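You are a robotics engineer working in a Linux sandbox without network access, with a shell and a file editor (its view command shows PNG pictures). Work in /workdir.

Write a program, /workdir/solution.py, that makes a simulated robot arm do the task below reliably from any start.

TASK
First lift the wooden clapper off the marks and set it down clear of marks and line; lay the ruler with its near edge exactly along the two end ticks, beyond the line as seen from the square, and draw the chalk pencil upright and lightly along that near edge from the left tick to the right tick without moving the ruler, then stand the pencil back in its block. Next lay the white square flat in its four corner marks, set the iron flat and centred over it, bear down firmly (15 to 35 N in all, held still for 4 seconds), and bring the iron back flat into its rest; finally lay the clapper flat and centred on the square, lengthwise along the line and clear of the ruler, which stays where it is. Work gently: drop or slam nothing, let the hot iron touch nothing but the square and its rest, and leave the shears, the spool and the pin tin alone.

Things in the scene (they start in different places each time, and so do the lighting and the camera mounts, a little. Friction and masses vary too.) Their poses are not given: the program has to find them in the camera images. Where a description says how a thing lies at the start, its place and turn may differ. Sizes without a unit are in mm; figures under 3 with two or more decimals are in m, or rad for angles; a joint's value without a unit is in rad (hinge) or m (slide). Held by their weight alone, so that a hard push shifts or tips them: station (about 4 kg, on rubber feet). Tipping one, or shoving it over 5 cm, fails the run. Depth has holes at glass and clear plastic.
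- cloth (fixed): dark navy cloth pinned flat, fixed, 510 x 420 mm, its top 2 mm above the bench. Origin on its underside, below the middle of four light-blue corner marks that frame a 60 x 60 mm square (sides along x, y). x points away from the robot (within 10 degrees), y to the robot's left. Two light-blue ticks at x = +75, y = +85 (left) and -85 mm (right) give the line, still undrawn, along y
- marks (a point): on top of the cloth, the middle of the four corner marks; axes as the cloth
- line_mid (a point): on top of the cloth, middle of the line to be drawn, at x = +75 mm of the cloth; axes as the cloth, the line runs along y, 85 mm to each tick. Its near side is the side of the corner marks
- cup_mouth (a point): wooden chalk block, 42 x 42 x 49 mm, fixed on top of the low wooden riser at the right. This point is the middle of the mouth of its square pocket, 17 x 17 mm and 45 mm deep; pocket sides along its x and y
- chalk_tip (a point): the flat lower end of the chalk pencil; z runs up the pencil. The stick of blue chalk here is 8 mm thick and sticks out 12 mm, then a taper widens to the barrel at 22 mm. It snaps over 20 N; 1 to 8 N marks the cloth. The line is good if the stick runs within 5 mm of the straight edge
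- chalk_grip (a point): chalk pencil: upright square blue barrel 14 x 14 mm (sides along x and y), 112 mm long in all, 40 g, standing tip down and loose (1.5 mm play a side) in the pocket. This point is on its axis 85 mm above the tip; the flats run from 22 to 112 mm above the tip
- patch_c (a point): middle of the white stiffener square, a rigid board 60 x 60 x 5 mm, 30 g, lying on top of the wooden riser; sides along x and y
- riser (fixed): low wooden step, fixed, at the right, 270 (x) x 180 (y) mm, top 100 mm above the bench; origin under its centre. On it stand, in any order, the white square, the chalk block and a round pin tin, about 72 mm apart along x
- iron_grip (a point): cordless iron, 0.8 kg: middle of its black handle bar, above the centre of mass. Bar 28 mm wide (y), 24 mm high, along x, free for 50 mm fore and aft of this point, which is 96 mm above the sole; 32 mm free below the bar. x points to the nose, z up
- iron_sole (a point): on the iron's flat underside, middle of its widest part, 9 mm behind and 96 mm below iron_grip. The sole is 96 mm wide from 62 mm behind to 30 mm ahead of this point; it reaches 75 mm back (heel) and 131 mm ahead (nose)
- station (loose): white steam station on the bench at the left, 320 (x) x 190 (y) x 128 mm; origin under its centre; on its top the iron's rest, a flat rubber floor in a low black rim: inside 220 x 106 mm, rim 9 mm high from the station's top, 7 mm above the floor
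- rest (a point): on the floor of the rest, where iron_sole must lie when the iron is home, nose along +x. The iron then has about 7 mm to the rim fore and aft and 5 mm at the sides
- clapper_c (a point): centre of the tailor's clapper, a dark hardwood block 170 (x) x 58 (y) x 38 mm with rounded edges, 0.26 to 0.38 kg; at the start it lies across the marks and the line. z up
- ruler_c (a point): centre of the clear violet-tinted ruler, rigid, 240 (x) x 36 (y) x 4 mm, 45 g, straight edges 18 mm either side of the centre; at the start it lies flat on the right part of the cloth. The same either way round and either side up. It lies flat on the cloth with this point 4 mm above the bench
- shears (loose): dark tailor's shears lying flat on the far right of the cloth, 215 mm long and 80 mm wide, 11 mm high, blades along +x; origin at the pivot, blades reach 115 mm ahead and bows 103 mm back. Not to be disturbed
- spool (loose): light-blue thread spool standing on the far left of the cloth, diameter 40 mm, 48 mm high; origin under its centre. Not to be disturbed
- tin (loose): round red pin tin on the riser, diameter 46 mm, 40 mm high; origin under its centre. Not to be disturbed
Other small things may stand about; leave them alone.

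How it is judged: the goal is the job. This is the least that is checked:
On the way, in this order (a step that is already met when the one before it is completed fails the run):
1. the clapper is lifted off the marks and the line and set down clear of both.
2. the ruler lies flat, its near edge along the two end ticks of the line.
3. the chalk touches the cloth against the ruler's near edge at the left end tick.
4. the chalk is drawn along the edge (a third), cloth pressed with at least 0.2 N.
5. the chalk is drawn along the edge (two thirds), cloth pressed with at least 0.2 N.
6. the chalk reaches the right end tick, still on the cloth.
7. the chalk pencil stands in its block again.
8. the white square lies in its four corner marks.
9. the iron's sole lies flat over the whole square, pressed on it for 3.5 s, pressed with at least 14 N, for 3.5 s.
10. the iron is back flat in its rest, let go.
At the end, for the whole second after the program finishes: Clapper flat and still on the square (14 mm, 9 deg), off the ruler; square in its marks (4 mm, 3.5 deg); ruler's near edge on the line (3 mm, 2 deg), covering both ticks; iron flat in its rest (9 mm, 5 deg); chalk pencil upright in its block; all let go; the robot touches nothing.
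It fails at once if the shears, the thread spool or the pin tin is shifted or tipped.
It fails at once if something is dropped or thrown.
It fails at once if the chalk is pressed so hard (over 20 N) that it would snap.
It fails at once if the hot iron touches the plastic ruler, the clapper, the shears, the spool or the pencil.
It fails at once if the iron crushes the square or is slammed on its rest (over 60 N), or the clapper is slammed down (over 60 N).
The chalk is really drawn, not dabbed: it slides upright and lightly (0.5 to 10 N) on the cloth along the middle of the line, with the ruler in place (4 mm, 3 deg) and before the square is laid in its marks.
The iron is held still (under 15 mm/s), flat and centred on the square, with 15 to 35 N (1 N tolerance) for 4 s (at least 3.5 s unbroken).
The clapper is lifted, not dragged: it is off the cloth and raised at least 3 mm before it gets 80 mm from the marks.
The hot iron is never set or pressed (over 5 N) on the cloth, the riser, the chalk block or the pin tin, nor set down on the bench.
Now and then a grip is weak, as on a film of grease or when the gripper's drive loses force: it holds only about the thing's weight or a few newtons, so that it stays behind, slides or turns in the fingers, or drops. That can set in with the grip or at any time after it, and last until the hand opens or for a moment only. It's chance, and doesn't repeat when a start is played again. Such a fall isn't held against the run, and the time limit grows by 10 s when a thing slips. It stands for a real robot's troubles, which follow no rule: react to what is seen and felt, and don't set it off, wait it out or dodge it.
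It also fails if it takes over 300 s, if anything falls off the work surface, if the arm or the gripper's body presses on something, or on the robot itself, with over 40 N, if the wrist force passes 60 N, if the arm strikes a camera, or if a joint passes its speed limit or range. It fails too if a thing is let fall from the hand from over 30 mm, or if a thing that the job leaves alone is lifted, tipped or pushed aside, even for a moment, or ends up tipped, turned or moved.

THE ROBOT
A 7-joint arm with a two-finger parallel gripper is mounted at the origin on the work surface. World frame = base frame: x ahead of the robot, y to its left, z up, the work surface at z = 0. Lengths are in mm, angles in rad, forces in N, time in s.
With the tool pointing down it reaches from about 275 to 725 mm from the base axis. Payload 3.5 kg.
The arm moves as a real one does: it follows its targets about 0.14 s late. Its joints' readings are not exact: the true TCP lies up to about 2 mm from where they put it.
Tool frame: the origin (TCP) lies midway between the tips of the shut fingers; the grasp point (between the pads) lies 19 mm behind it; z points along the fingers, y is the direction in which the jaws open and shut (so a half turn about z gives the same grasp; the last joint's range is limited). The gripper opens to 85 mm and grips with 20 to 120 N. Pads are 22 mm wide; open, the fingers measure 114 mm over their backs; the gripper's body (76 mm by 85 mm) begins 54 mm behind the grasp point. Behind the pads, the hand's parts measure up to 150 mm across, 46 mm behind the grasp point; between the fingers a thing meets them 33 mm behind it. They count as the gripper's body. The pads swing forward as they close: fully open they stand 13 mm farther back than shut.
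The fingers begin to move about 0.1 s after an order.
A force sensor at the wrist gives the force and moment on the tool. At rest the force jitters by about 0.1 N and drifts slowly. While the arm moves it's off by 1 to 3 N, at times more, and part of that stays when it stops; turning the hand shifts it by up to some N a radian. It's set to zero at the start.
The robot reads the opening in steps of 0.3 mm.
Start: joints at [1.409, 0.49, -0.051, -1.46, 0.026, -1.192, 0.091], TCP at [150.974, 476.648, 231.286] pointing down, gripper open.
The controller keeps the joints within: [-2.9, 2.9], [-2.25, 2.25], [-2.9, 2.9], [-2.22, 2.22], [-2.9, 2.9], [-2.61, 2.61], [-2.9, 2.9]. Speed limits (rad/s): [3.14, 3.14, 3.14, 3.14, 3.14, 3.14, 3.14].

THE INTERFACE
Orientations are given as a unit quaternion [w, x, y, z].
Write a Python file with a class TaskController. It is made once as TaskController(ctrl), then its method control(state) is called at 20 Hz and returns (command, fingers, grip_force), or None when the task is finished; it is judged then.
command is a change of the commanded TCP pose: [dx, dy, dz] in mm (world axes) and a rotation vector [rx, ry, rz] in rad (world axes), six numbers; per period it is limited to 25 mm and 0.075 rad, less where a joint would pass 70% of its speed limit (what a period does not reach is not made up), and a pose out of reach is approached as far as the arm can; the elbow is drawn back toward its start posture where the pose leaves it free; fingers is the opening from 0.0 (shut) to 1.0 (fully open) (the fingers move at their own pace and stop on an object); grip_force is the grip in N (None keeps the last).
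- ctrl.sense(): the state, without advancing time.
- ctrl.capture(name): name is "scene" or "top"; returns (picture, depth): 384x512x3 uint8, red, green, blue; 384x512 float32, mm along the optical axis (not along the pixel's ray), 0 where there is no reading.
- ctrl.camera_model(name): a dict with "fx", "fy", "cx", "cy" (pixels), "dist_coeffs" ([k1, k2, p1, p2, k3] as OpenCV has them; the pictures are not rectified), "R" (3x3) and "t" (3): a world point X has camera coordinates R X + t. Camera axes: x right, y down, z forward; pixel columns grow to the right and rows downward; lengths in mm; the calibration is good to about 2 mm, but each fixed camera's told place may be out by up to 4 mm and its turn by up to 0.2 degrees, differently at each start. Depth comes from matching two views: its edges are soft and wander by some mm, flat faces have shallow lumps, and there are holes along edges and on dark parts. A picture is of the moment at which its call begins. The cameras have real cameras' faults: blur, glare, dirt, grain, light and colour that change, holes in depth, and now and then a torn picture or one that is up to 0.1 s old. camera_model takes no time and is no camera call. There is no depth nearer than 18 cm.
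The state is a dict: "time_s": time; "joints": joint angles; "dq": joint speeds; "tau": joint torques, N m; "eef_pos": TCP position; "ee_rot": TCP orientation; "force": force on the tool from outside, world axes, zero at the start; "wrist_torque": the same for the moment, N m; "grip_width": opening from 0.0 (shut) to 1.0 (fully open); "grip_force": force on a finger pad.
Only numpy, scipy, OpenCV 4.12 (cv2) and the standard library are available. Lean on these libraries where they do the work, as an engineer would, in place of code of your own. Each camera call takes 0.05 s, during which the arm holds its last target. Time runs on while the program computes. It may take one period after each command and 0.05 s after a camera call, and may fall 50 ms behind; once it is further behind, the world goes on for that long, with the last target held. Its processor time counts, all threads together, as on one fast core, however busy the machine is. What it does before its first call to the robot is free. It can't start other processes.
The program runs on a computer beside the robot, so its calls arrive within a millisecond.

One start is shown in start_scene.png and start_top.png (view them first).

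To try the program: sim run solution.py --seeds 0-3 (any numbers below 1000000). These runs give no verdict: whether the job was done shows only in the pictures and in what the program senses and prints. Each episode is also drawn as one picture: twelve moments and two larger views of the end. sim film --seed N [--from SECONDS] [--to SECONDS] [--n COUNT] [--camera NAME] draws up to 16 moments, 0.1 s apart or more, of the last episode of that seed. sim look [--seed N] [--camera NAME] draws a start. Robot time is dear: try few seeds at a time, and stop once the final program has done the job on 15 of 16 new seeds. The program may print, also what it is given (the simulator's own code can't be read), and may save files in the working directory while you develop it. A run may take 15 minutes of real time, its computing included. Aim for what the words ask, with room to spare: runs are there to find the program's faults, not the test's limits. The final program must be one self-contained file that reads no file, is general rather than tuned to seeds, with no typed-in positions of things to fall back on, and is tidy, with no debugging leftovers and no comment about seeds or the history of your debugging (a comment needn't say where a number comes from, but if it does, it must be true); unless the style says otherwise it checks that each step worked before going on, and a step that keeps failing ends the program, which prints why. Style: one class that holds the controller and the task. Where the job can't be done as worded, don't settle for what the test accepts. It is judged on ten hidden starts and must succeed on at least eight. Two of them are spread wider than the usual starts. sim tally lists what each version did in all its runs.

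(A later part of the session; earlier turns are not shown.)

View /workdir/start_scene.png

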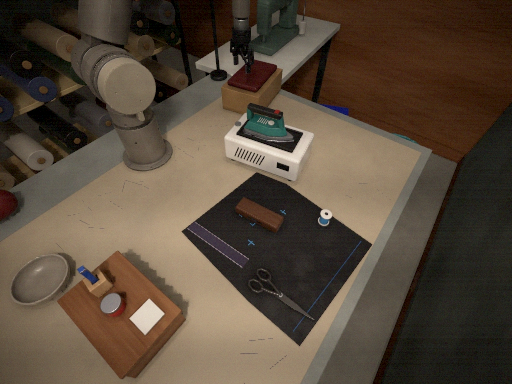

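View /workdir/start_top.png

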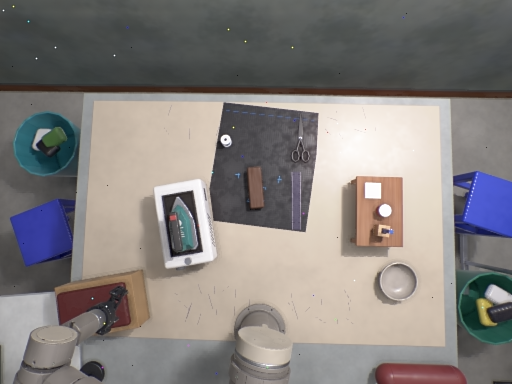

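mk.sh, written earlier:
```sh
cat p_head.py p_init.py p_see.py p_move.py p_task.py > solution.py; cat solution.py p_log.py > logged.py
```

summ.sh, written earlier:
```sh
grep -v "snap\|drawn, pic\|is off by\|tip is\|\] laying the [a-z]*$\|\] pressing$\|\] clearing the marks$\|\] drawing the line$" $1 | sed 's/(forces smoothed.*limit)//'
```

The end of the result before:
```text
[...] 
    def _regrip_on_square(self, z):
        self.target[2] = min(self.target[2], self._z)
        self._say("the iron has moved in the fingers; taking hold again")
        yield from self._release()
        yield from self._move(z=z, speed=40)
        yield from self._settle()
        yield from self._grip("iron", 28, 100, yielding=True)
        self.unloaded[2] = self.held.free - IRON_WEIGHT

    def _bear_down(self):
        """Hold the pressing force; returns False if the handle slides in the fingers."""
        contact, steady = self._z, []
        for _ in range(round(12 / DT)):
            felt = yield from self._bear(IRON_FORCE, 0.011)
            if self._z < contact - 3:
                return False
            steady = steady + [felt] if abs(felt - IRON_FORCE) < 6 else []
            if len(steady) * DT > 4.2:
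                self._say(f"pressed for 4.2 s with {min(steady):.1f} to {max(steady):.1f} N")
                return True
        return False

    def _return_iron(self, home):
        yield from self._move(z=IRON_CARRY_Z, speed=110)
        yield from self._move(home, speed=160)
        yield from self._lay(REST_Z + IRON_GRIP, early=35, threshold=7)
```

```bash
cd /workdir && sh mk.sh && cat solution.py | sed -n 1,640p
```

```bash
cd /workdir && cat summ.sh; cat p_log.py; sim tally | tail -40
```

```text
"""Mark a line along a ruler, then press a stiffener square with an iron and a clapper.

Poses on the bench are arrays (x, y, yaw) in mm and rad. Things are found by fitting their
known outlines to the pictures and depth of both cameras; heights are found by touch. The task
is a generator that yields one command per control period.
"""
from collections import deque
from types import SimpleNamespace

import cv2
import numpy as np
from scipy.ndimage import gaussian_filter1d, map_coordinates
from scipy.optimize import least_squares
from scipy.spatial import cKDTree
from scipy.spatial.transform import Rotation

cv2.setNumThreads(1)

DT = 0.05
DEG = np.pi / 180

# Outline of the cloth panel in its own frame (origin at the marks), counter-clockwise.
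CLOTH = np.array([(379.5, 189.5), (0.5, 198.3), (-129.3, 164.7),
                  (-129.3, -219.2), (202.4, -229.1), (379.8, -219.8)])
LINE_X, TICK_Y = 75.0, 85.0
CLOTH_Z, RISER_Z, POCKET_Z, REST_Z = 2.0, 100.0, 104.0, 130.0
BENCH = (60, 980, -760, 760)           # x and y limits of the part of the bench that is searched
PLAN, CELL = (60, 760, -560, 560), 5   # limits and cell size of the obstacle maps
GLASS_Z = 90.0                         # height assumed for a clear thing, which has no depth

MAX_OPENING = 85.0
# The open hand: (height above the fingertips, half extents along tool x and y from there up).
HAND_SECTIONS = ((12, (12, 57)), (45, (20, 75)), (60, (38, 43)))
TRAVEL_Z = 275.0                       # fingertip height that clears the iron and the pencil

TIP_DROP = 66.0                        # from the TCP down to the chalk's tip, when freshly gripped
CHALK_FORCE, CHALK_SPEED = 4.3, 18.0
CHALK_GAP = 1.0                        # between the stick and the ruler's edge
WRIST_CREEPS = (1.5, -4.0)             # mm/s outward or inward, kept up while drawing
WRIST_HEIGHT = 400.0                   # from the chalk's tip up to the wrist
MAX_LEAN = 4 * DEG
IRON_GRIP = 74.0                       # from the TCP down to the iron's sole
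IRON_CARRY_Z = REST_Z + IRON_GRIP + 36
IRON_WEIGHT = 7.85
IRON_FORCE = 25.0                      # on the square, the iron's weight included


def rot(angle):
    c, s = np.cos(angle), np.sin(angle)
    return np.array([[c, -s], [s, c]])


def wrap(angle, period=2 * np.pi):
    return (angle + period / 2) % period - period / 2


def to_world(pose, points):
    return np.asarray(points, float) @ rot(pose[2]).T + pose[:2]


def to_local(pose, points):
    return (np.asarray(points, float) - pose[:2]) @ rot(pose[2])


def offset(pose, x, y, turn=0.0):
    return np.r_[to_world(pose, (x, y)), pose[2] + turn]


def box(length, width):
    return np.array([(1, 1), (-1, 1), (-1, -1), (1, -1)]) * (length / 2, width / 2)


def around(pose, radius):
    return pose[0] - radius, pose[0] + radius, pose[1] - radius, pose[1] + radius


class Failure(Exception):
    """The job cannot go on."""


class Slip(Failure):
    """One attempt at a step went wrong; the step may be tried again."""


class TaskController:
    def __init__(self, ctrl):
        self.ctrl = ctrl
        self.cams = [self._open_camera(name) for name in ("top", "scene")]
        self.bias = np.zeros(2)        # where the cameras see a point less where the arm feels it
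        self.bias_cov = 4.0 * np.eye(2)
        self._take_reading_as_target()  # target: x, y, z, yaw, pitch and roll of the tool
        self.opening, self.squeeze = MAX_OPENING, 40.0
        self.forces = deque(maxlen=14)
        self.unloaded = np.zeros(3)    # wrist force just before the present contact
        self.held = None
        self.laid = {}                 # hand pose at which a thing was let go, until it is seen
        self.look_side = 1
        self.drawn = self.pressed = False
        self.task = self._job()

    def control(self, state):
        self.state = state
        self.forces.append(np.asarray(state["force"]))
        try:
            next(self.task)
        except StopIteration:
            return None
        position, attitude = self._within_reach(self.target[:3]), self._attitude(*self.target[3:])
        command = np.r_[position - self.sent_position,
                        (attitude * self.sent_attitude.inv()).as_rotvec()]
        self.sent_position, self.sent_attitude = position, attitude
        return command, self.opening / MAX_OPENING, self.squeeze

    def _say(self, text):
        print(f"[{self.state['time_s']:5.1f} s] {text}")

    # ------------------------------------------------------------------ cameras

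    def _open_camera(self, name):
        model = self.ctrl.camera_model(name)
        K = np.array([[model["fx"], 0, model["cx"]], [0, model["fy"], model["cy"]], [0, 0, 1.0]])
        dist, R = np.asarray(model["dist_coeffs"], float), np.asarray(model["R"], float)
        pixels = np.dstack(np.meshgrid(np.arange(512.0), np.arange(384.0))).reshape(-1, 1, 2)
        rays = cv2.undistortPoints(pixels, K, dist).reshape(384, 512, 2)
        return SimpleNamespace(name=name, K=K, dist=dist, R=R, centre=-R.T @ model["t"],
                               rays=np.dstack([rays, np.ones((384, 512))]), depth_scale=1.0)

    def _snap(self, cams=None, count=5):
        """Take a burst with each camera; the median rejects grain and torn pictures."""
        for cam in cams or self.cams:
            pictures, depths = zip(*(self.ctrl.capture(cam.name) for _ in range(count)))
            cam.rgb = np.sort(pictures, axis=0)[1:-1].mean(axis=0, dtype=np.float32)
            cam.grey = cam.rgb.mean(axis=2)
            depths = np.array(depths)
            readings = (depths > 0).sum(axis=0)
            cam.holes = (1 - readings / count).astype(np.float32)
            cam.depth = depths.sum(axis=0) / np.maximum(readings, 1)
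            self._lift_depth(cam)

    @staticmethod
    def _lift_depth(cam):
        cam.points = (cam.rays * (cam.depth * cam.depth_scale)[..., None]) @ cam.R + cam.centre
        cam.points[cam.depth == 0] = np.nan
        cam.height = np.nan_to_num(cam.points[..., 2]).astype(np.float32)

    @staticmethod
    def _project(cam, xy, z):
        points = np.insert(np.reshape(xy, (-1, 2)), 2, z, axis=1)
        uv = cv2.projectPoints((points - cam.centre) @ cam.R.T, np.zeros(3), np.zeros(3),
                               cam.K, cam.dist)[0]
        return uv.reshape(np.shape(xy))

    def _sample(self, cam, images, xy, z):
        uv = self._project(cam, xy, z)
        return [map_coordinates(image, [uv[..., 1], uv[..., 0]], order=1, mode="nearest")
                for image in images]

    @staticmethod
    def _rectify(cam, image, z, region, cell):
        """Resample a picture on the level plane z; columns run along x and rows along y."""
        x0, x1, y0, y1 = region
        to_camera = cam.R @ np.column_stack([(cell, 0, 0), (0, cell, 0), (x0, y0, z) - cam.centre])
        size = int((x1 - x0) / cell), int((y1 - y0) / cell)
        maps = cv2.initUndistortRectifyMap(cam.K, cam.dist, np.linalg.inv(to_camera), np.eye(3),
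                                           size, cv2.CV_32FC1)
        return cv2.remap(image.astype(np.float32), *maps, cv2.INTER_LINEAR,
                         borderMode=cv2.BORDER_REPLICATE)

    def _plan_view(self, feature, z, region, cell):
        return np.mean([self._rectify(cam, feature(cam), z, region, cell) for cam in self.cams], 0)

    @staticmethod
    def _level(z, band):
        """Feature that is 1 where the depth shows a surface at height z."""
        return lambda cam: np.clip(2 - 2 * np.abs(cam.height - z) / band, 0, 1)

    # ------------------------------------------------------------------ outline fitting

    @staticmethod
    def _stencil(outline, yaw, cell, margin=0.0):
        half = int((np.linalg.norm(outline, axis=1).max() + margin) / cell) + 2
        mask = np.zeros((2 * half + 1, 2 * half + 1), np.uint8)
        corners = np.round((outline @ rot(yaw).T / cell + half) * 16).astype(np.int32)
        cv2.fillPoly(mask, [corners], 1, shift=4)
        return cv2.distanceTransform(1 - mask, cv2.DIST_L2, 3) * cell

    def _search(self, feature, outline, z, region, yaws, cell=4.0, border=12.0):
        """The pose at which the feature is highest inside the outline against just outside."""
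        view = self._plan_view(feature, z, region, cell)
        best_score, best = -np.inf, None
        for yaw in yaws:
            outside = self._stencil(outline, yaw, cell, border)
            inner, ring = outside == 0, (outside > 0) & (outside <= border)
            kernel = (inner / inner.sum() - ring / ring.sum()).astype(np.float32)
            scores = cv2.filter2D(view, -1, kernel, borderType=cv2.BORDER_REPLICATE)
            _, score, _, (col, row) = cv2.minMaxLoc(scores)
            if score > best_score:
                best_score = score
                best = np.array([region[0] + col * cell, region[2] + row * cell, yaw])
        return best, best_score

    @staticmethod
    def _outline_samples(outline, sides=None):
        points, normals = [], []
        for side in sides or range(len(outline)):
            start, end = outline[side], outline[(side + 1) % len(outline)]
            length = np.linalg.norm(end - start)
            along = (end - start) / length
            steps = np.linspace(6, length - 6, int(length / 3))
            points.append(start + steps[:, None] * along)
            normals.append(np.tile((along[1], -along[0]), (len(steps), 1)))
        return np.vstack(points), np.vstack(normals)

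    def _edges(self, cam, image, pose, points, normals, z, span, ridge=False):
        """Where the image falls outward (or peaks, for a ridge) near the model's points.

        Returns the places found and which of them are distinct and not hidden by something higher.
        """
        steps = np.arange(-span - 4, span + 4.1, 1.0)
        base, outward = to_world(pose, points), normals @ rot(pose[2]).T
        profile, height = self._sample(cam, (image, cam.height),
                                       base[:, None] + steps[:, None] * outward[:, None], z)
        response = -gaussian_filter1d(profile, 2.0, axis=1, order=2 if ridge else 1,
                                      mode="nearest")[:, 4:-4]
        peak = response.argmax(axis=1)
        inner = np.clip(peak, 1, response.shape[1] - 2)
        low, mid, high = (response[np.arange(len(peak)), inner + k] for k in (-1, 0, 1))
        shift = inner - span + (high - low) / np.maximum(4 * mid - 2 * low - 2 * high, 1e-9)
        good = (peak == inner) & (height.max(axis=1) < z + 12)
        good &= mid > max(0.3 * np.median(mid[good]), 1e-3) if good.any() else False
        return base + shift[:, None] * outward, good

    def _refine(self, feature, outline, z, pose, spans=(9, 5), sides=None, ridge=False):
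        """Fit an outline to the edges seen by both cameras; also returns the share that fit."""
        points, normals = self._outline_samples(outline, sides)
        images = [feature(cam) for cam in self.cams]
        for span in spans:
            found = [self._edges(cam, image, pose, points, normals, z, span, ridge)
                     for cam, image in zip(self.cams, images)]

            def misfit(p):
                gaps = [((to_local(p, seen) - points) * normals).sum(axis=1)[good] - swell
                        for (seen, good), swell in zip(found, p[3:])]
                return np.concatenate(gaps + [p[3:], 0.05 * (p[:2] - pose[:2])])

            fit = least_squares(misfit, np.r_[pose, 0, 0], loss="cauchy", f_scale=2.0,
                                x_scale=[1, 1, 0.01, 1, 1], xtol=1e-5, ftol=1e-5)
            pose = fit.x[:3]
        return pose, np.sum(np.abs(fit.fun[:-4]) < 3) / (2 * len(points))

    def _register(self):
        """Find the cloth, and correct both cameras so that they agree on it and on the bench."""
        def darkness(cam):
            return -np.log(cam.grey + 20)

        pose, _ = self._search(darkness, CLOTH, CLOTH_Z, (150, 1050, -500, 500),
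                               np.arange(-20, 21, 2.5) * DEG, cell=6.0, border=24.0)
        points, normals = self._outline_samples(CLOTH)
        pose, _ = self._refine(lambda cam: -cam.grey, CLOTH, CLOTH_Z, pose, spans=(20, 12))
        edge_rays, bench_rays = [], []
        for cam in self.cams:
            seen, good = self._edges(cam, -cam.grey, pose, points, normals, CLOTH_Z, 10)
            edge_rays.append(((np.insert(seen, 2, CLOTH_Z, axis=1) - cam.centre)[good], good))
            cloud = cam.points[::6, ::6].reshape(-1, 3)
            local = to_local(pose, cloud[:, :2])
            on_cloth = np.all((local > CLOTH.min(0) - 10) & (local < CLOTH.max(0) + 10), axis=1)
            bare = (np.abs(cloud[:, 2]) < 12) & ~on_cloth & self._within(cloud, BENCH)
            bench_rays.append(cloud[bare] - cam.centre)

        # Per camera: turn, shift, depth scale, and the swell of edges by blur and glare.
        spread = np.r_[[0.1 * DEG] * 3, [2.2] * 3, 0.003, 0.7]

        def misfit(p):
            gaps = []
            for cam, q, (rays, good), bench in zip(self.cams, p[3:].reshape(2, 8) * spread,
                                                   edge_rays, bench_rays):
                turn, centre = Rotation.from_rotvec(q[:3]).as_matrix(), cam.centre + q[3:6]
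                rays = rays @ turn.T
                seen = centre[:2] + rays[:, :2] * ((CLOTH_Z - centre[2]) / rays[:, 2:])
                gap = ((to_local(p, seen) - points[good]) * normals[good]).sum(axis=1) - q[7]
                gaps += [gap / 2.5, (centre[2] + (1 + q[6]) * bench @ turn[2]) / 4.0]
            soft = np.concatenate(gaps)
            return np.r_[np.sign(soft) * np.sqrt(np.log1p(soft ** 2)), p[3:]]

        fit = least_squares(misfit, np.r_[pose, np.zeros(16)], method="lm",
                            x_scale=np.r_[1, 1, 0.005, np.ones(16)], xtol=1e-6, ftol=1e-6)
        for cam, q in zip(self.cams, fit.x[3:].reshape(2, 8) * spread):
            cam.R = cam.R @ Rotation.from_rotvec(q[:3]).as_matrix().T
            cam.centre = cam.centre + q[3:6]
            cam.depth_scale *= 1 + q[6]
            self._lift_depth(cam)
        self.cloth, share = self._refine(lambda cam: -cam.grey, CLOTH, CLOTH_Z, fit.x[:3], (5,))
        if share < 0.5 or not self._ticks_seen():
            raise Slip("the cloth and its ticks were not found")

    @staticmethod
    def _within(points, region):
        x, y = points[..., 0], points[..., 1]
        return (x > region[0]) & (x < region[1]) & (y > region[2]) & (y < region[3])

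    def _ticks_seen(self):
        """Whether each end tick is bluer than the cloth about it, where the outline puts it."""
        for side in (TICK_Y, -TICK_Y):
            view = self._plan_view(lambda cam: cam.rgb[..., 2] - cam.rgb[..., 0], CLOTH_Z,
                                   around(to_world(self.cloth, (LINE_X, side)), 20), 2.0)
            if view[8:13, 8:13].mean() < np.median(view) + 4:
                return False
        return True

    # ------------------------------------------------------------------ finding things
< truncated lines 311-345 >
                                      np.arange(-40, 41, 4) * DEG, cell=5.0)
        outline = box(236, 122)
        rim, _ = self._search(dark_top, outline, REST_Z + 4, around(station, 220),
                              station[2] + np.arange(-4, 5, 2) * DEG, cell=3.0)
        rim, share = self._refine(lambda cam: -cam.grey, outline, REST_Z + 4, rim)
        rest = offset(rim, -28, 0)
        if score < 0.5 or share < 0.3:
            raise Slip("the iron's rest was not found")
        return rest

    def _find_iron(self, floor, region):
        """The grip point and handle height of the iron, standing on a floor of the given height."""
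        pose, height = self._find_solid("iron", (134, 28), floor + 108, region)
        ahead, behind = (self._sample(self.cams[0], [self.cams[0].height],
                                      to_world(pose, [(x, 0)]), floor + 25)[0] for x in (95, -95))
        return (offset(pose, 7, 0) if ahead > behind else offset(pose, -7, 0, np.pi)), height

    def _find_ruler(self):
        """The clear ruler leaves a hole in the depth, and its long edges show as bright lines."""
        pose, score = self._search(lambda cam: cam.holes, box(240, 36), 5.0, BENCH,
                                   np.arange(-90, 90, 4) * DEG)
        pose, _ = self._refine(lambda cam: cam.holes, box(240, 36), 5.0, pose)
        pose, share = self._refine(lambda cam: cam.grey, box(230, 34), 6.0, pose, spans=(6, 4),
                                   sides=(0, 2), ridge=True)
        if score < 0.4 or share < 0.3:
            raise Slip("the ruler was not found")
        return pose

    def _find_square(self):
        """The white square: at the marks, on the riser, or wherever else it may have fallen."""
        def whiteness(cam):
            return cam.rgb.min(axis=2)

        for z, region in ((CLOTH_Z + 5, around(self.cloth, 110)),
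                          (RISER_Z + 5, around(self.riser, 170)), (6.0, PLAN)):
            def white_and_level(cam):
                return whiteness(cam) * np.interp(cam.height - z, (-5, -1, 7, 12), (0.5, 1, 1, 0.5))

            pose, score = self._search(white_and_level, box(60, 60), z, region,
                                       np.arange(-45, 45, 7.5) * DEG, cell=2.5, border=8.0)
            pose, share = self._refine(whiteness, box(60, 60), z, pose, spans=(7, 4, 4))
            face = to_world(pose, self._outline_samples(box(36, 36))[0])
            height = np.median([self._sample(cam, [cam.height], face, z) for cam in self.cams])
            if score > 25 and share > 0.55 and 2.3 < height - self._floor(pose) < 16:
                return pose
        raise Slip("the square was not found")

    @staticmethod
    def _blueness(cam):
        return np.maximum(cam.rgb[..., 2] - cam.rgb[..., :2].max(axis=2), 0)

    def _find_standing_pencil(self, floor, region):
        """An upright pencil, or None: each camera's bearing to the blue barrel gives a plane."""
        cloud = np.vstack([
            cam.points[(np.abs(cam.height - floor - 95) < 30) & (self._blueness(cam) > 4)
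                       & self._within(cam.points, region)] for cam in self.cams])[:, :2]
        crowd = cKDTree(cloud).query_ball_point(cloud, 14, return_length=True)
        if crowd.max(initial=0) < 15:
            return None
        axis = cloud[crowd.argmax()]
        across = np.arange(-16, 16.1, 1.0)
        for _ in range(3):
            normals, distances = [], []
            for cam in self.cams:
                bearing = axis - cam.centre[:2]
                normal = rot(np.pi / 2) @ bearing / np.linalg.norm(bearing)
                blue = self._blueness(cam)
                profile = np.mean([self._sample(cam, [blue], axis + across[:, None] * normal, z)[0]
                                   for z in floor + np.arange(60, 113, 5)], axis=0)
                weight = np.clip(profile - 0.25 * profile.max(), 0, 0.5 * profile.max())
                if profile.max() < 5:
                    return None
                normals.append(normal)
                distances.append(normal @ axis + np.average(across, weights=weight))
            axis = np.linalg.solve(normals, distances)
        heights = self.cams[0].height[np.linalg.norm(self.cams[0].points[..., :2] - axis, axis=2) < 30]
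        slim = np.mean(heights > floor + 70) < 0.4
        return np.r_[axis, self.riser[2]] if slim else None

    def _find_lying_pencil(self):
        """The middle of a fallen pencil's barrel, with the yaw pointing to its tip."""
        found = []
        for floor, region in ((1.0, PLAN), (RISER_Z, around(self.riser, 170))):
            def blue_and_raised(cam):
                return self._blueness(cam) * (np.abs(cam.height - floor - 14) < 9)

            pose, score = self._search(blue_and_raised, box(90, 14), floor + 11, region,
                                       np.arange(-90, 90, 5) * DEG, cell=3.0)
            found.append((score, floor, pose))
        score, floor, pose = max(found, key=lambda entry: entry[0])
        if score < 4:
            raise Slip("the pencil was not found")
        pose, _ = self._refine(self._blueness, box(90, 14), floor + 11, pose, spans=(7, 5))

        def sticking_out(end):
            strips = to_world(pose, [[(end * x, y) for x in range(52, 65, 3)] for y in (0, 16, -16)])
            total = 0.0
            for cam in self.cams:
                *colours, height = self._sample(cam, [*cam.rgb.transpose(2, 0, 1), cam.height],
                                                strips, floor + 8)
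                total += np.mean([np.abs(c[0] - c[1:]).min(axis=0) for c in colours]) / 5
                total += np.mean(height[0] - height[1:].mean(axis=0))
            return total

        return pose if sticking_out(1) > sticking_out(-1) else offset(pose, 0, 0, np.pi)

    def _find_held_tip(self):
        """How far the held pencil's tip is ahead of the TCP (along the hand's heading) and below.

        The pencil stays in the plane between the jaws, so its outline in one depth view places it.
        """
        cam, heading = self.cams[1], rot(self.target[3])
        tcp = self.state["eef_pos"] + np.r_[self.bias, 0]
        rays = cam.rays @ cam.R
        reach = ((tcp - cam.centre)[:2] @ heading[:, 1]) / (rays[..., :2] @ heading[:, 1])
        spots = cam.centre + rays * reach[..., None] - tcp
        spots = np.dstack([spots[..., :2] @ heading[:, 0], -spots[..., 2]])
        aloft = ((np.abs(cam.depth - reach) < 55) & (np.linalg.norm(spots, axis=2) < 130)
                 & (spots[..., 1] > 0))
        count, labels, stats, _ = cv2.connectedComponentsWithStats(aloft.astype(np.uint8))
        if count < 2:
            raise Failure("the pencil in the hand cannot be seen")
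        spots = spots[labels == 1 + stats[1:, cv2.CC_STAT_AREA].argmax()]
        axis = spots[spots[:, 1] > spots[:, 1].max() - 28].mean(axis=0) - self._grasp_point()
        axis /= np.linalg.norm(axis)
        length = np.sort((spots - self._grasp_point()) @ axis)[-3:].mean()
        return self._grasp_point() + axis * length

    def _grasp_point(self):
        """The point between the pads: ahead of the TCP and below it."""
        return 19 * np.array([np.sin(self.target[4]), -np.cos(self.target[4])])

    # ------------------------------------------------------------------ motion

    @staticmethod
    def _attitude(yaw, pitch, roll):
        """Tool pointing down with its x axis at the given yaw; pitch is about the jaw axis."""
        return Rotation.from_euler("xyz", [np.pi + roll, pitch, yaw])

    @staticmethod
    def _within_reach(position):
        """High up the arm reaches less far, so far targets are drawn in as they rise."""
        limit = np.interp(position[2], (170, 215, TRAVEL_Z), (745, 725, 678))
        return np.r_[position[:2] * min(1, limit / np.linalg.norm(position[:2])), position[2]]

    def _take_reading_as_target(self):
        """With the arm at rest, reset the record of the commanded pose."""
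        self.state = self.ctrl.sense()
        self.sent_position = np.array(self.state["eef_pos"], float)
        self.sent_attitude = Rotation.from_quat(np.roll(self.state["ee_rot"], -1))
        roll, pitch, yaw = self.sent_attitude.as_euler("xyz")
        self.target = np.r_[self.sent_position, yaw, pitch, wrap(roll - np.pi)]

    @property
    def _z(self):
        return self.state["eef_pos"][2]

    @property
    def _width(self):
        return self.state["grip_width"] * MAX_OPENING

    @property
    def _hand(self):
        """The hand's commanded pose in the cameras' frame."""
        return np.r_[self.target[:2] + self.bias, self.target[3]]

    @property
    def _grip_slack(self):
        return self.state["grip_force"] < 0.4 * self.squeeze

    def _force(self, samples=1):
        return np.mean(list(self.forces)[-samples:], axis=0)

    def _tick(self):
        """Let one period pass, watching the wrist force and the grip."""
        yield
        if self.held and self._width < self.held.width - 4:
            name, self.held = self.held.name, None
            raise Slip(f"the {name} left the fingers")
        if self.held and abs(self.state["grip_force"] - self.held.pad_force) > 4:
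            self.held.shifted = True
        if np.linalg.norm(self._force()) > 40:
            self.target[:3] = self.state["eef_pos"] + self._force() / 20
            for _ in range(8):
                yield
            raise Slip("the hand ran into something")

    def _wait(self, seconds):
        for _ in range(round(seconds / DT)):
            yield from self._tick()

    def _settle(self, tolerance=0.4):
        """Wait for the arm to arrive; make up for commands that the controller cut short."""
        for _ in range(2):
            for _ in range(24):
                yield from self._tick()
                error = np.linalg.norm(self.state["eef_pos"] - self.sent_position)
                if error < tolerance and np.abs(self.state["dq"]).max() < 0.03:
                    return
            if error < 1.5 or self._force(4)[2] > 5:
                return
            goal = self.target
            self._take_reading_as_target()
            yield from self._move(np.r_[goal[:2] + self.bias, goal[3]], goal[2], 50, *goal[4:])

    def _move(self, pose=None, z=None, speed=190.0, pitch=None, roll=None, arc=False, guard=None):
        """A smooth move, straight or in an arc about the base; fails above a guard force."""
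        start, goal = self.target.copy(), self.target.copy()
        if pose is not None:
            goal[:2], goal[3] = pose[:2] - self.bias, pose[2]
        for index, value in ((2, z), (4, pitch), (5, roll)):
            goal[index] = goal[index] if value is None else value
        dx, dy, dz, dyaw, dpitch, droll = np.abs(goal - start)
        distance = np.linalg.norm([dx, dy, dz])
        ends = [complex(*end[:2]) for end in (start, goal)]
        wrist_turn = abs(goal[3] - start[3] - np.angle(ends[1] / ends[0]))
        acceleration = 600.0 if self.held else 1200.0
        duration = max(distance / speed, np.sqrt(5.8 * distance / acceleration),
                       max(dyaw / 0.7, wrist_turn / 0.9) + (dpitch + droll) / 0.3, 0.3)
        unloaded = self._force(4)[2]
        for u in np.linspace(0, 1, int(duration / DT) + 2)[1:]:
            u = u ** 3 * (10 - 15 * u + 6 * u * u)
            self.target = goal - (1 - u) * (goal - start)
            if arc:
                place = ends[0] * (ends[1] / ends[0]) ** u
                self.target[:2] = place.real, place.imag
            yield from self._tick()
            if guard and self._force()[2] - unloaded > guard:
                self.target[2] = self._z + 2
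                raise Slip("something was in the way on the way down")

    def _fly(self, pose, pitch=0.0):
        """Go to above a place at a height that clears everything on the bench."""
        if self.target[2] < TRAVEL_Z - 20:
            yield from self._move(z=TRAVEL_Z)
        yield from self._move(pose, TRAVEL_Z, pitch=pitch, roll=0.0, arc=True)

    def _descend(self, z, early=4.0, threshold=2.5, creep=4.0, fastest=120.0, yielding=False):
        """Lower the hand onto something expected at height z, or up to `early` above it.

        Returns the height of contact, or None if nothing was met. A yielding hand gives way to
        side forces. If the load may have shifted in the fingers, it creeps from higher up.
        """
        yield from self._settle(1.0)
        at_start = self.unloaded = self._force(4)
        speed, last_stop, pause = 0.0, None, 0
        wary = bool(self.held and self.held.shifted)
        while self.target[2] > z - 6:
            push = self._force() - self.unloaded
            if yielding:
                side = push[:2] - np.clip(push[:2], -0.9, 0.9)
                self.target[:2] += np.clip(0.06 * side, -0.4, 0.4)
            elif last_stop is None and speed > 0 and push[2] < threshold:
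                self.unloaded = np.median(list(self.forces)[:-5], axis=0)
            limit = threshold + 0.05 * speed
            if pause:
                pause -= 1
            elif push[2] > limit or self._force()[2] - at_start[2] > limit + 6:
                self.target[2] = self._z + np.clip((push[2] - threshold) / 30, 0, 1)
                if self._z < z + 3 or (last_stop is not None and last_stop - self._z < 0.8):
                    return self._z
                speed, last_stop, pause = 0.0, self._z, 6      # too high to be sure: feel again
            else:
                above = self.target[2] - z
                wanted = (1.2 if wary else 2.0) * creep + 4 * max(above - early, 0)
                if above < 3 or (last_stop is not None and last_stop - self._z < 1.5):
                    wanted = creep
                speed = min(wanted, fastest, speed + 30)
                self.target[2] -= speed * DT
            yield from self._tick()
        return None

    def _bear(self, wanted, gain):
        """One period of force control along z; returns the force felt."""
        now, before = (self.forces[k][2] - self.unloaded[2] for k in (-1, -2))
        self.target[2] += np.clip(gain * (now - wanted + 3 * (now - before)), -0.25, 0.6)
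        yield from self._tick()
        return self._force()[2] - self.unloaded[2]

    def _look(self):
        """Withdraw to where the arm hides nothing, and take fresh pictures."""
        bearing = 0.6 * self.look_side
        yaw = np.clip(self.target[3], bearing - 2.0, bearing + 2.0)
        yield from self._fly(np.r_[rot(bearing) @ (305, 0), yaw])
        yield from self._wait(0.4)
        self._snap()
        self._take_reading_as_target()

    def _learn_bias(self, name, seen):
        """The jaws centre what they lay down, so seeing it there measures the bias across them."""
        hand = self.laid.pop(name, None)
        if hand is None:
            return
        across = rot(hand[2])[:, 1]
        surprise = across @ (seen[:2] - hand[:2])
```

```text
grep -v "snap\|drawn, pic\|is off by\|tip is\|\] laying the [a-z]*$\|\] pressing$\|\] clearing the marks$\|\] drawing the line$" $1 | sed 's/(forces smoothed.*limit)//'


_Base = TaskController
class TaskController(_Base):
    def __init__(self, ctrl):
        self.log=[]; self.desc=[]; self.snaps=[]
        super().__init__(ctrl)
        self.tag=int(abs(ctrl.camera_model('top')['t'][0]*1e3))
    def _snap(self,*a,**k):
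        super()._snap(*a,**k)
        self.snaps.append((self.state['time_s'],[(c.rgb.astype(np.float16),c.depth.astype(np.float32),c.holes.astype(np.float16)) for c in self.cams]))
    def _find_held_tip(self):
        r=super()._find_held_tip(); print('   snap',len(self.snaps)-1); return r
    def _descend(self,z,*a,**k):
        r=yield from super()._descend(z,*a,**k)
        self.desc.append((self.held.name[:3] if self.held else '-',None if r is None else round(float(r-z),1))); return r
    def control(self, st):
        import pickle, traceback
        try: r=super().control(st)
        except Exception:
            print(traceback.format_exc()); r=None
        self.log.append(np.r_[st['time_s'],self.target[:5],st['eef_pos'],st['force'],st['wrist_torque'],st['grip_width']*85,st['grip_force'],self.opening,st['joints'],self.target[5]])
        if self.held and self._grip_slack and not getattr(self,'_w',0): print('   WEAK',self.held.name,st['time_s'])
        if getattr(self,'_w',0) and not (self.held and self._grip_slack): print('   weak ends',st['time_s'])
        self._w=bool(self.held and self._grip_slack)
        if r is None:
            pickle.dump(dict(log=np.array(self.log),snaps=self.snaps,cams=[(c.R,c.centre,c.depth_scale) for c in self.cams],models=[self.ctrl.camera_model(c.name) for c in self.cams],vars={k:v for k,v in vars(self).items() if isinstance(v,np.ndarray)}),open(f'data/run_{self.tag}.pkl','wb')); print('LOG',self.tag,'bias',self.bias.round(2),self.desc)
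        return r
versions 1-1: 2 runs
version 2, grab.py: 18 runs, on seeds 2-19; peak wrist force 0 N, highest fall 0 mm, largest shift of a thing to be left alone 0 mm
version 3, exp.py: 1 runs, on seeds 3; peak wrist force 26 N, highest fall 0 mm, largest shift of a thing to be left alone 0 mm
version 4, logged.py: 1 runs, on seeds 5; peak wrist force 23 N, highest fall 2 mm, largest shift of a thing to be left alone 0 mm
version 5, exp.py: 1 runs, on seeds 5; peak wrist force 18 N, highest fall 0 mm, largest shift of a thing to be left alone 0 mm
version 6, logged.py: 4 runs, on seeds 4-7; peak wrist force 74 N, highest fall 0 mm, largest shift of a thing to be left alone 0 mm
version 7, logged.py: 3 runs, on seeds 4,6-7; peak wrist force 25 N, highest fall 0 mm, largest shift of a thing to be left alone 0 mm
version 8, exp.py: 2 runs, on seeds 8-9; peak wrist force 21 N, highest fall 153 mm, largest shift of a thing to be left alone 0 mm
version 9, logged.py: 8 runs, on seeds 9-16; peak wrist force 50 N, highest fall 0 mm, largest shift of a thing to be left alone 0 mm
version 10, exp.py: 4 runs, on seeds 0,6,9-10; peak wrist force 5 N, highest fall 0 mm, largest shift of a thing to be left alone 0 mm
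version 11, exp.py: 3 runs, on seeds 20-22; peak wrist force 24 N, highest fall 132 mm, largest shift of a thing to be left alone 0 mm
version 12, logged.py: 8 runs, on seeds 10,14,16,23-27; peak wrist force 23 N, highest fall 0 mm, largest shift of a thing to be left alone 0 mm
version 13, exp.py: 5 runs, on seeds 7,12,23,26-27; peak wrist force 8 N, highest fall 0 mm, largest shift of a thing to be left alone 0 mm
The program as it stands hasn't run.
```

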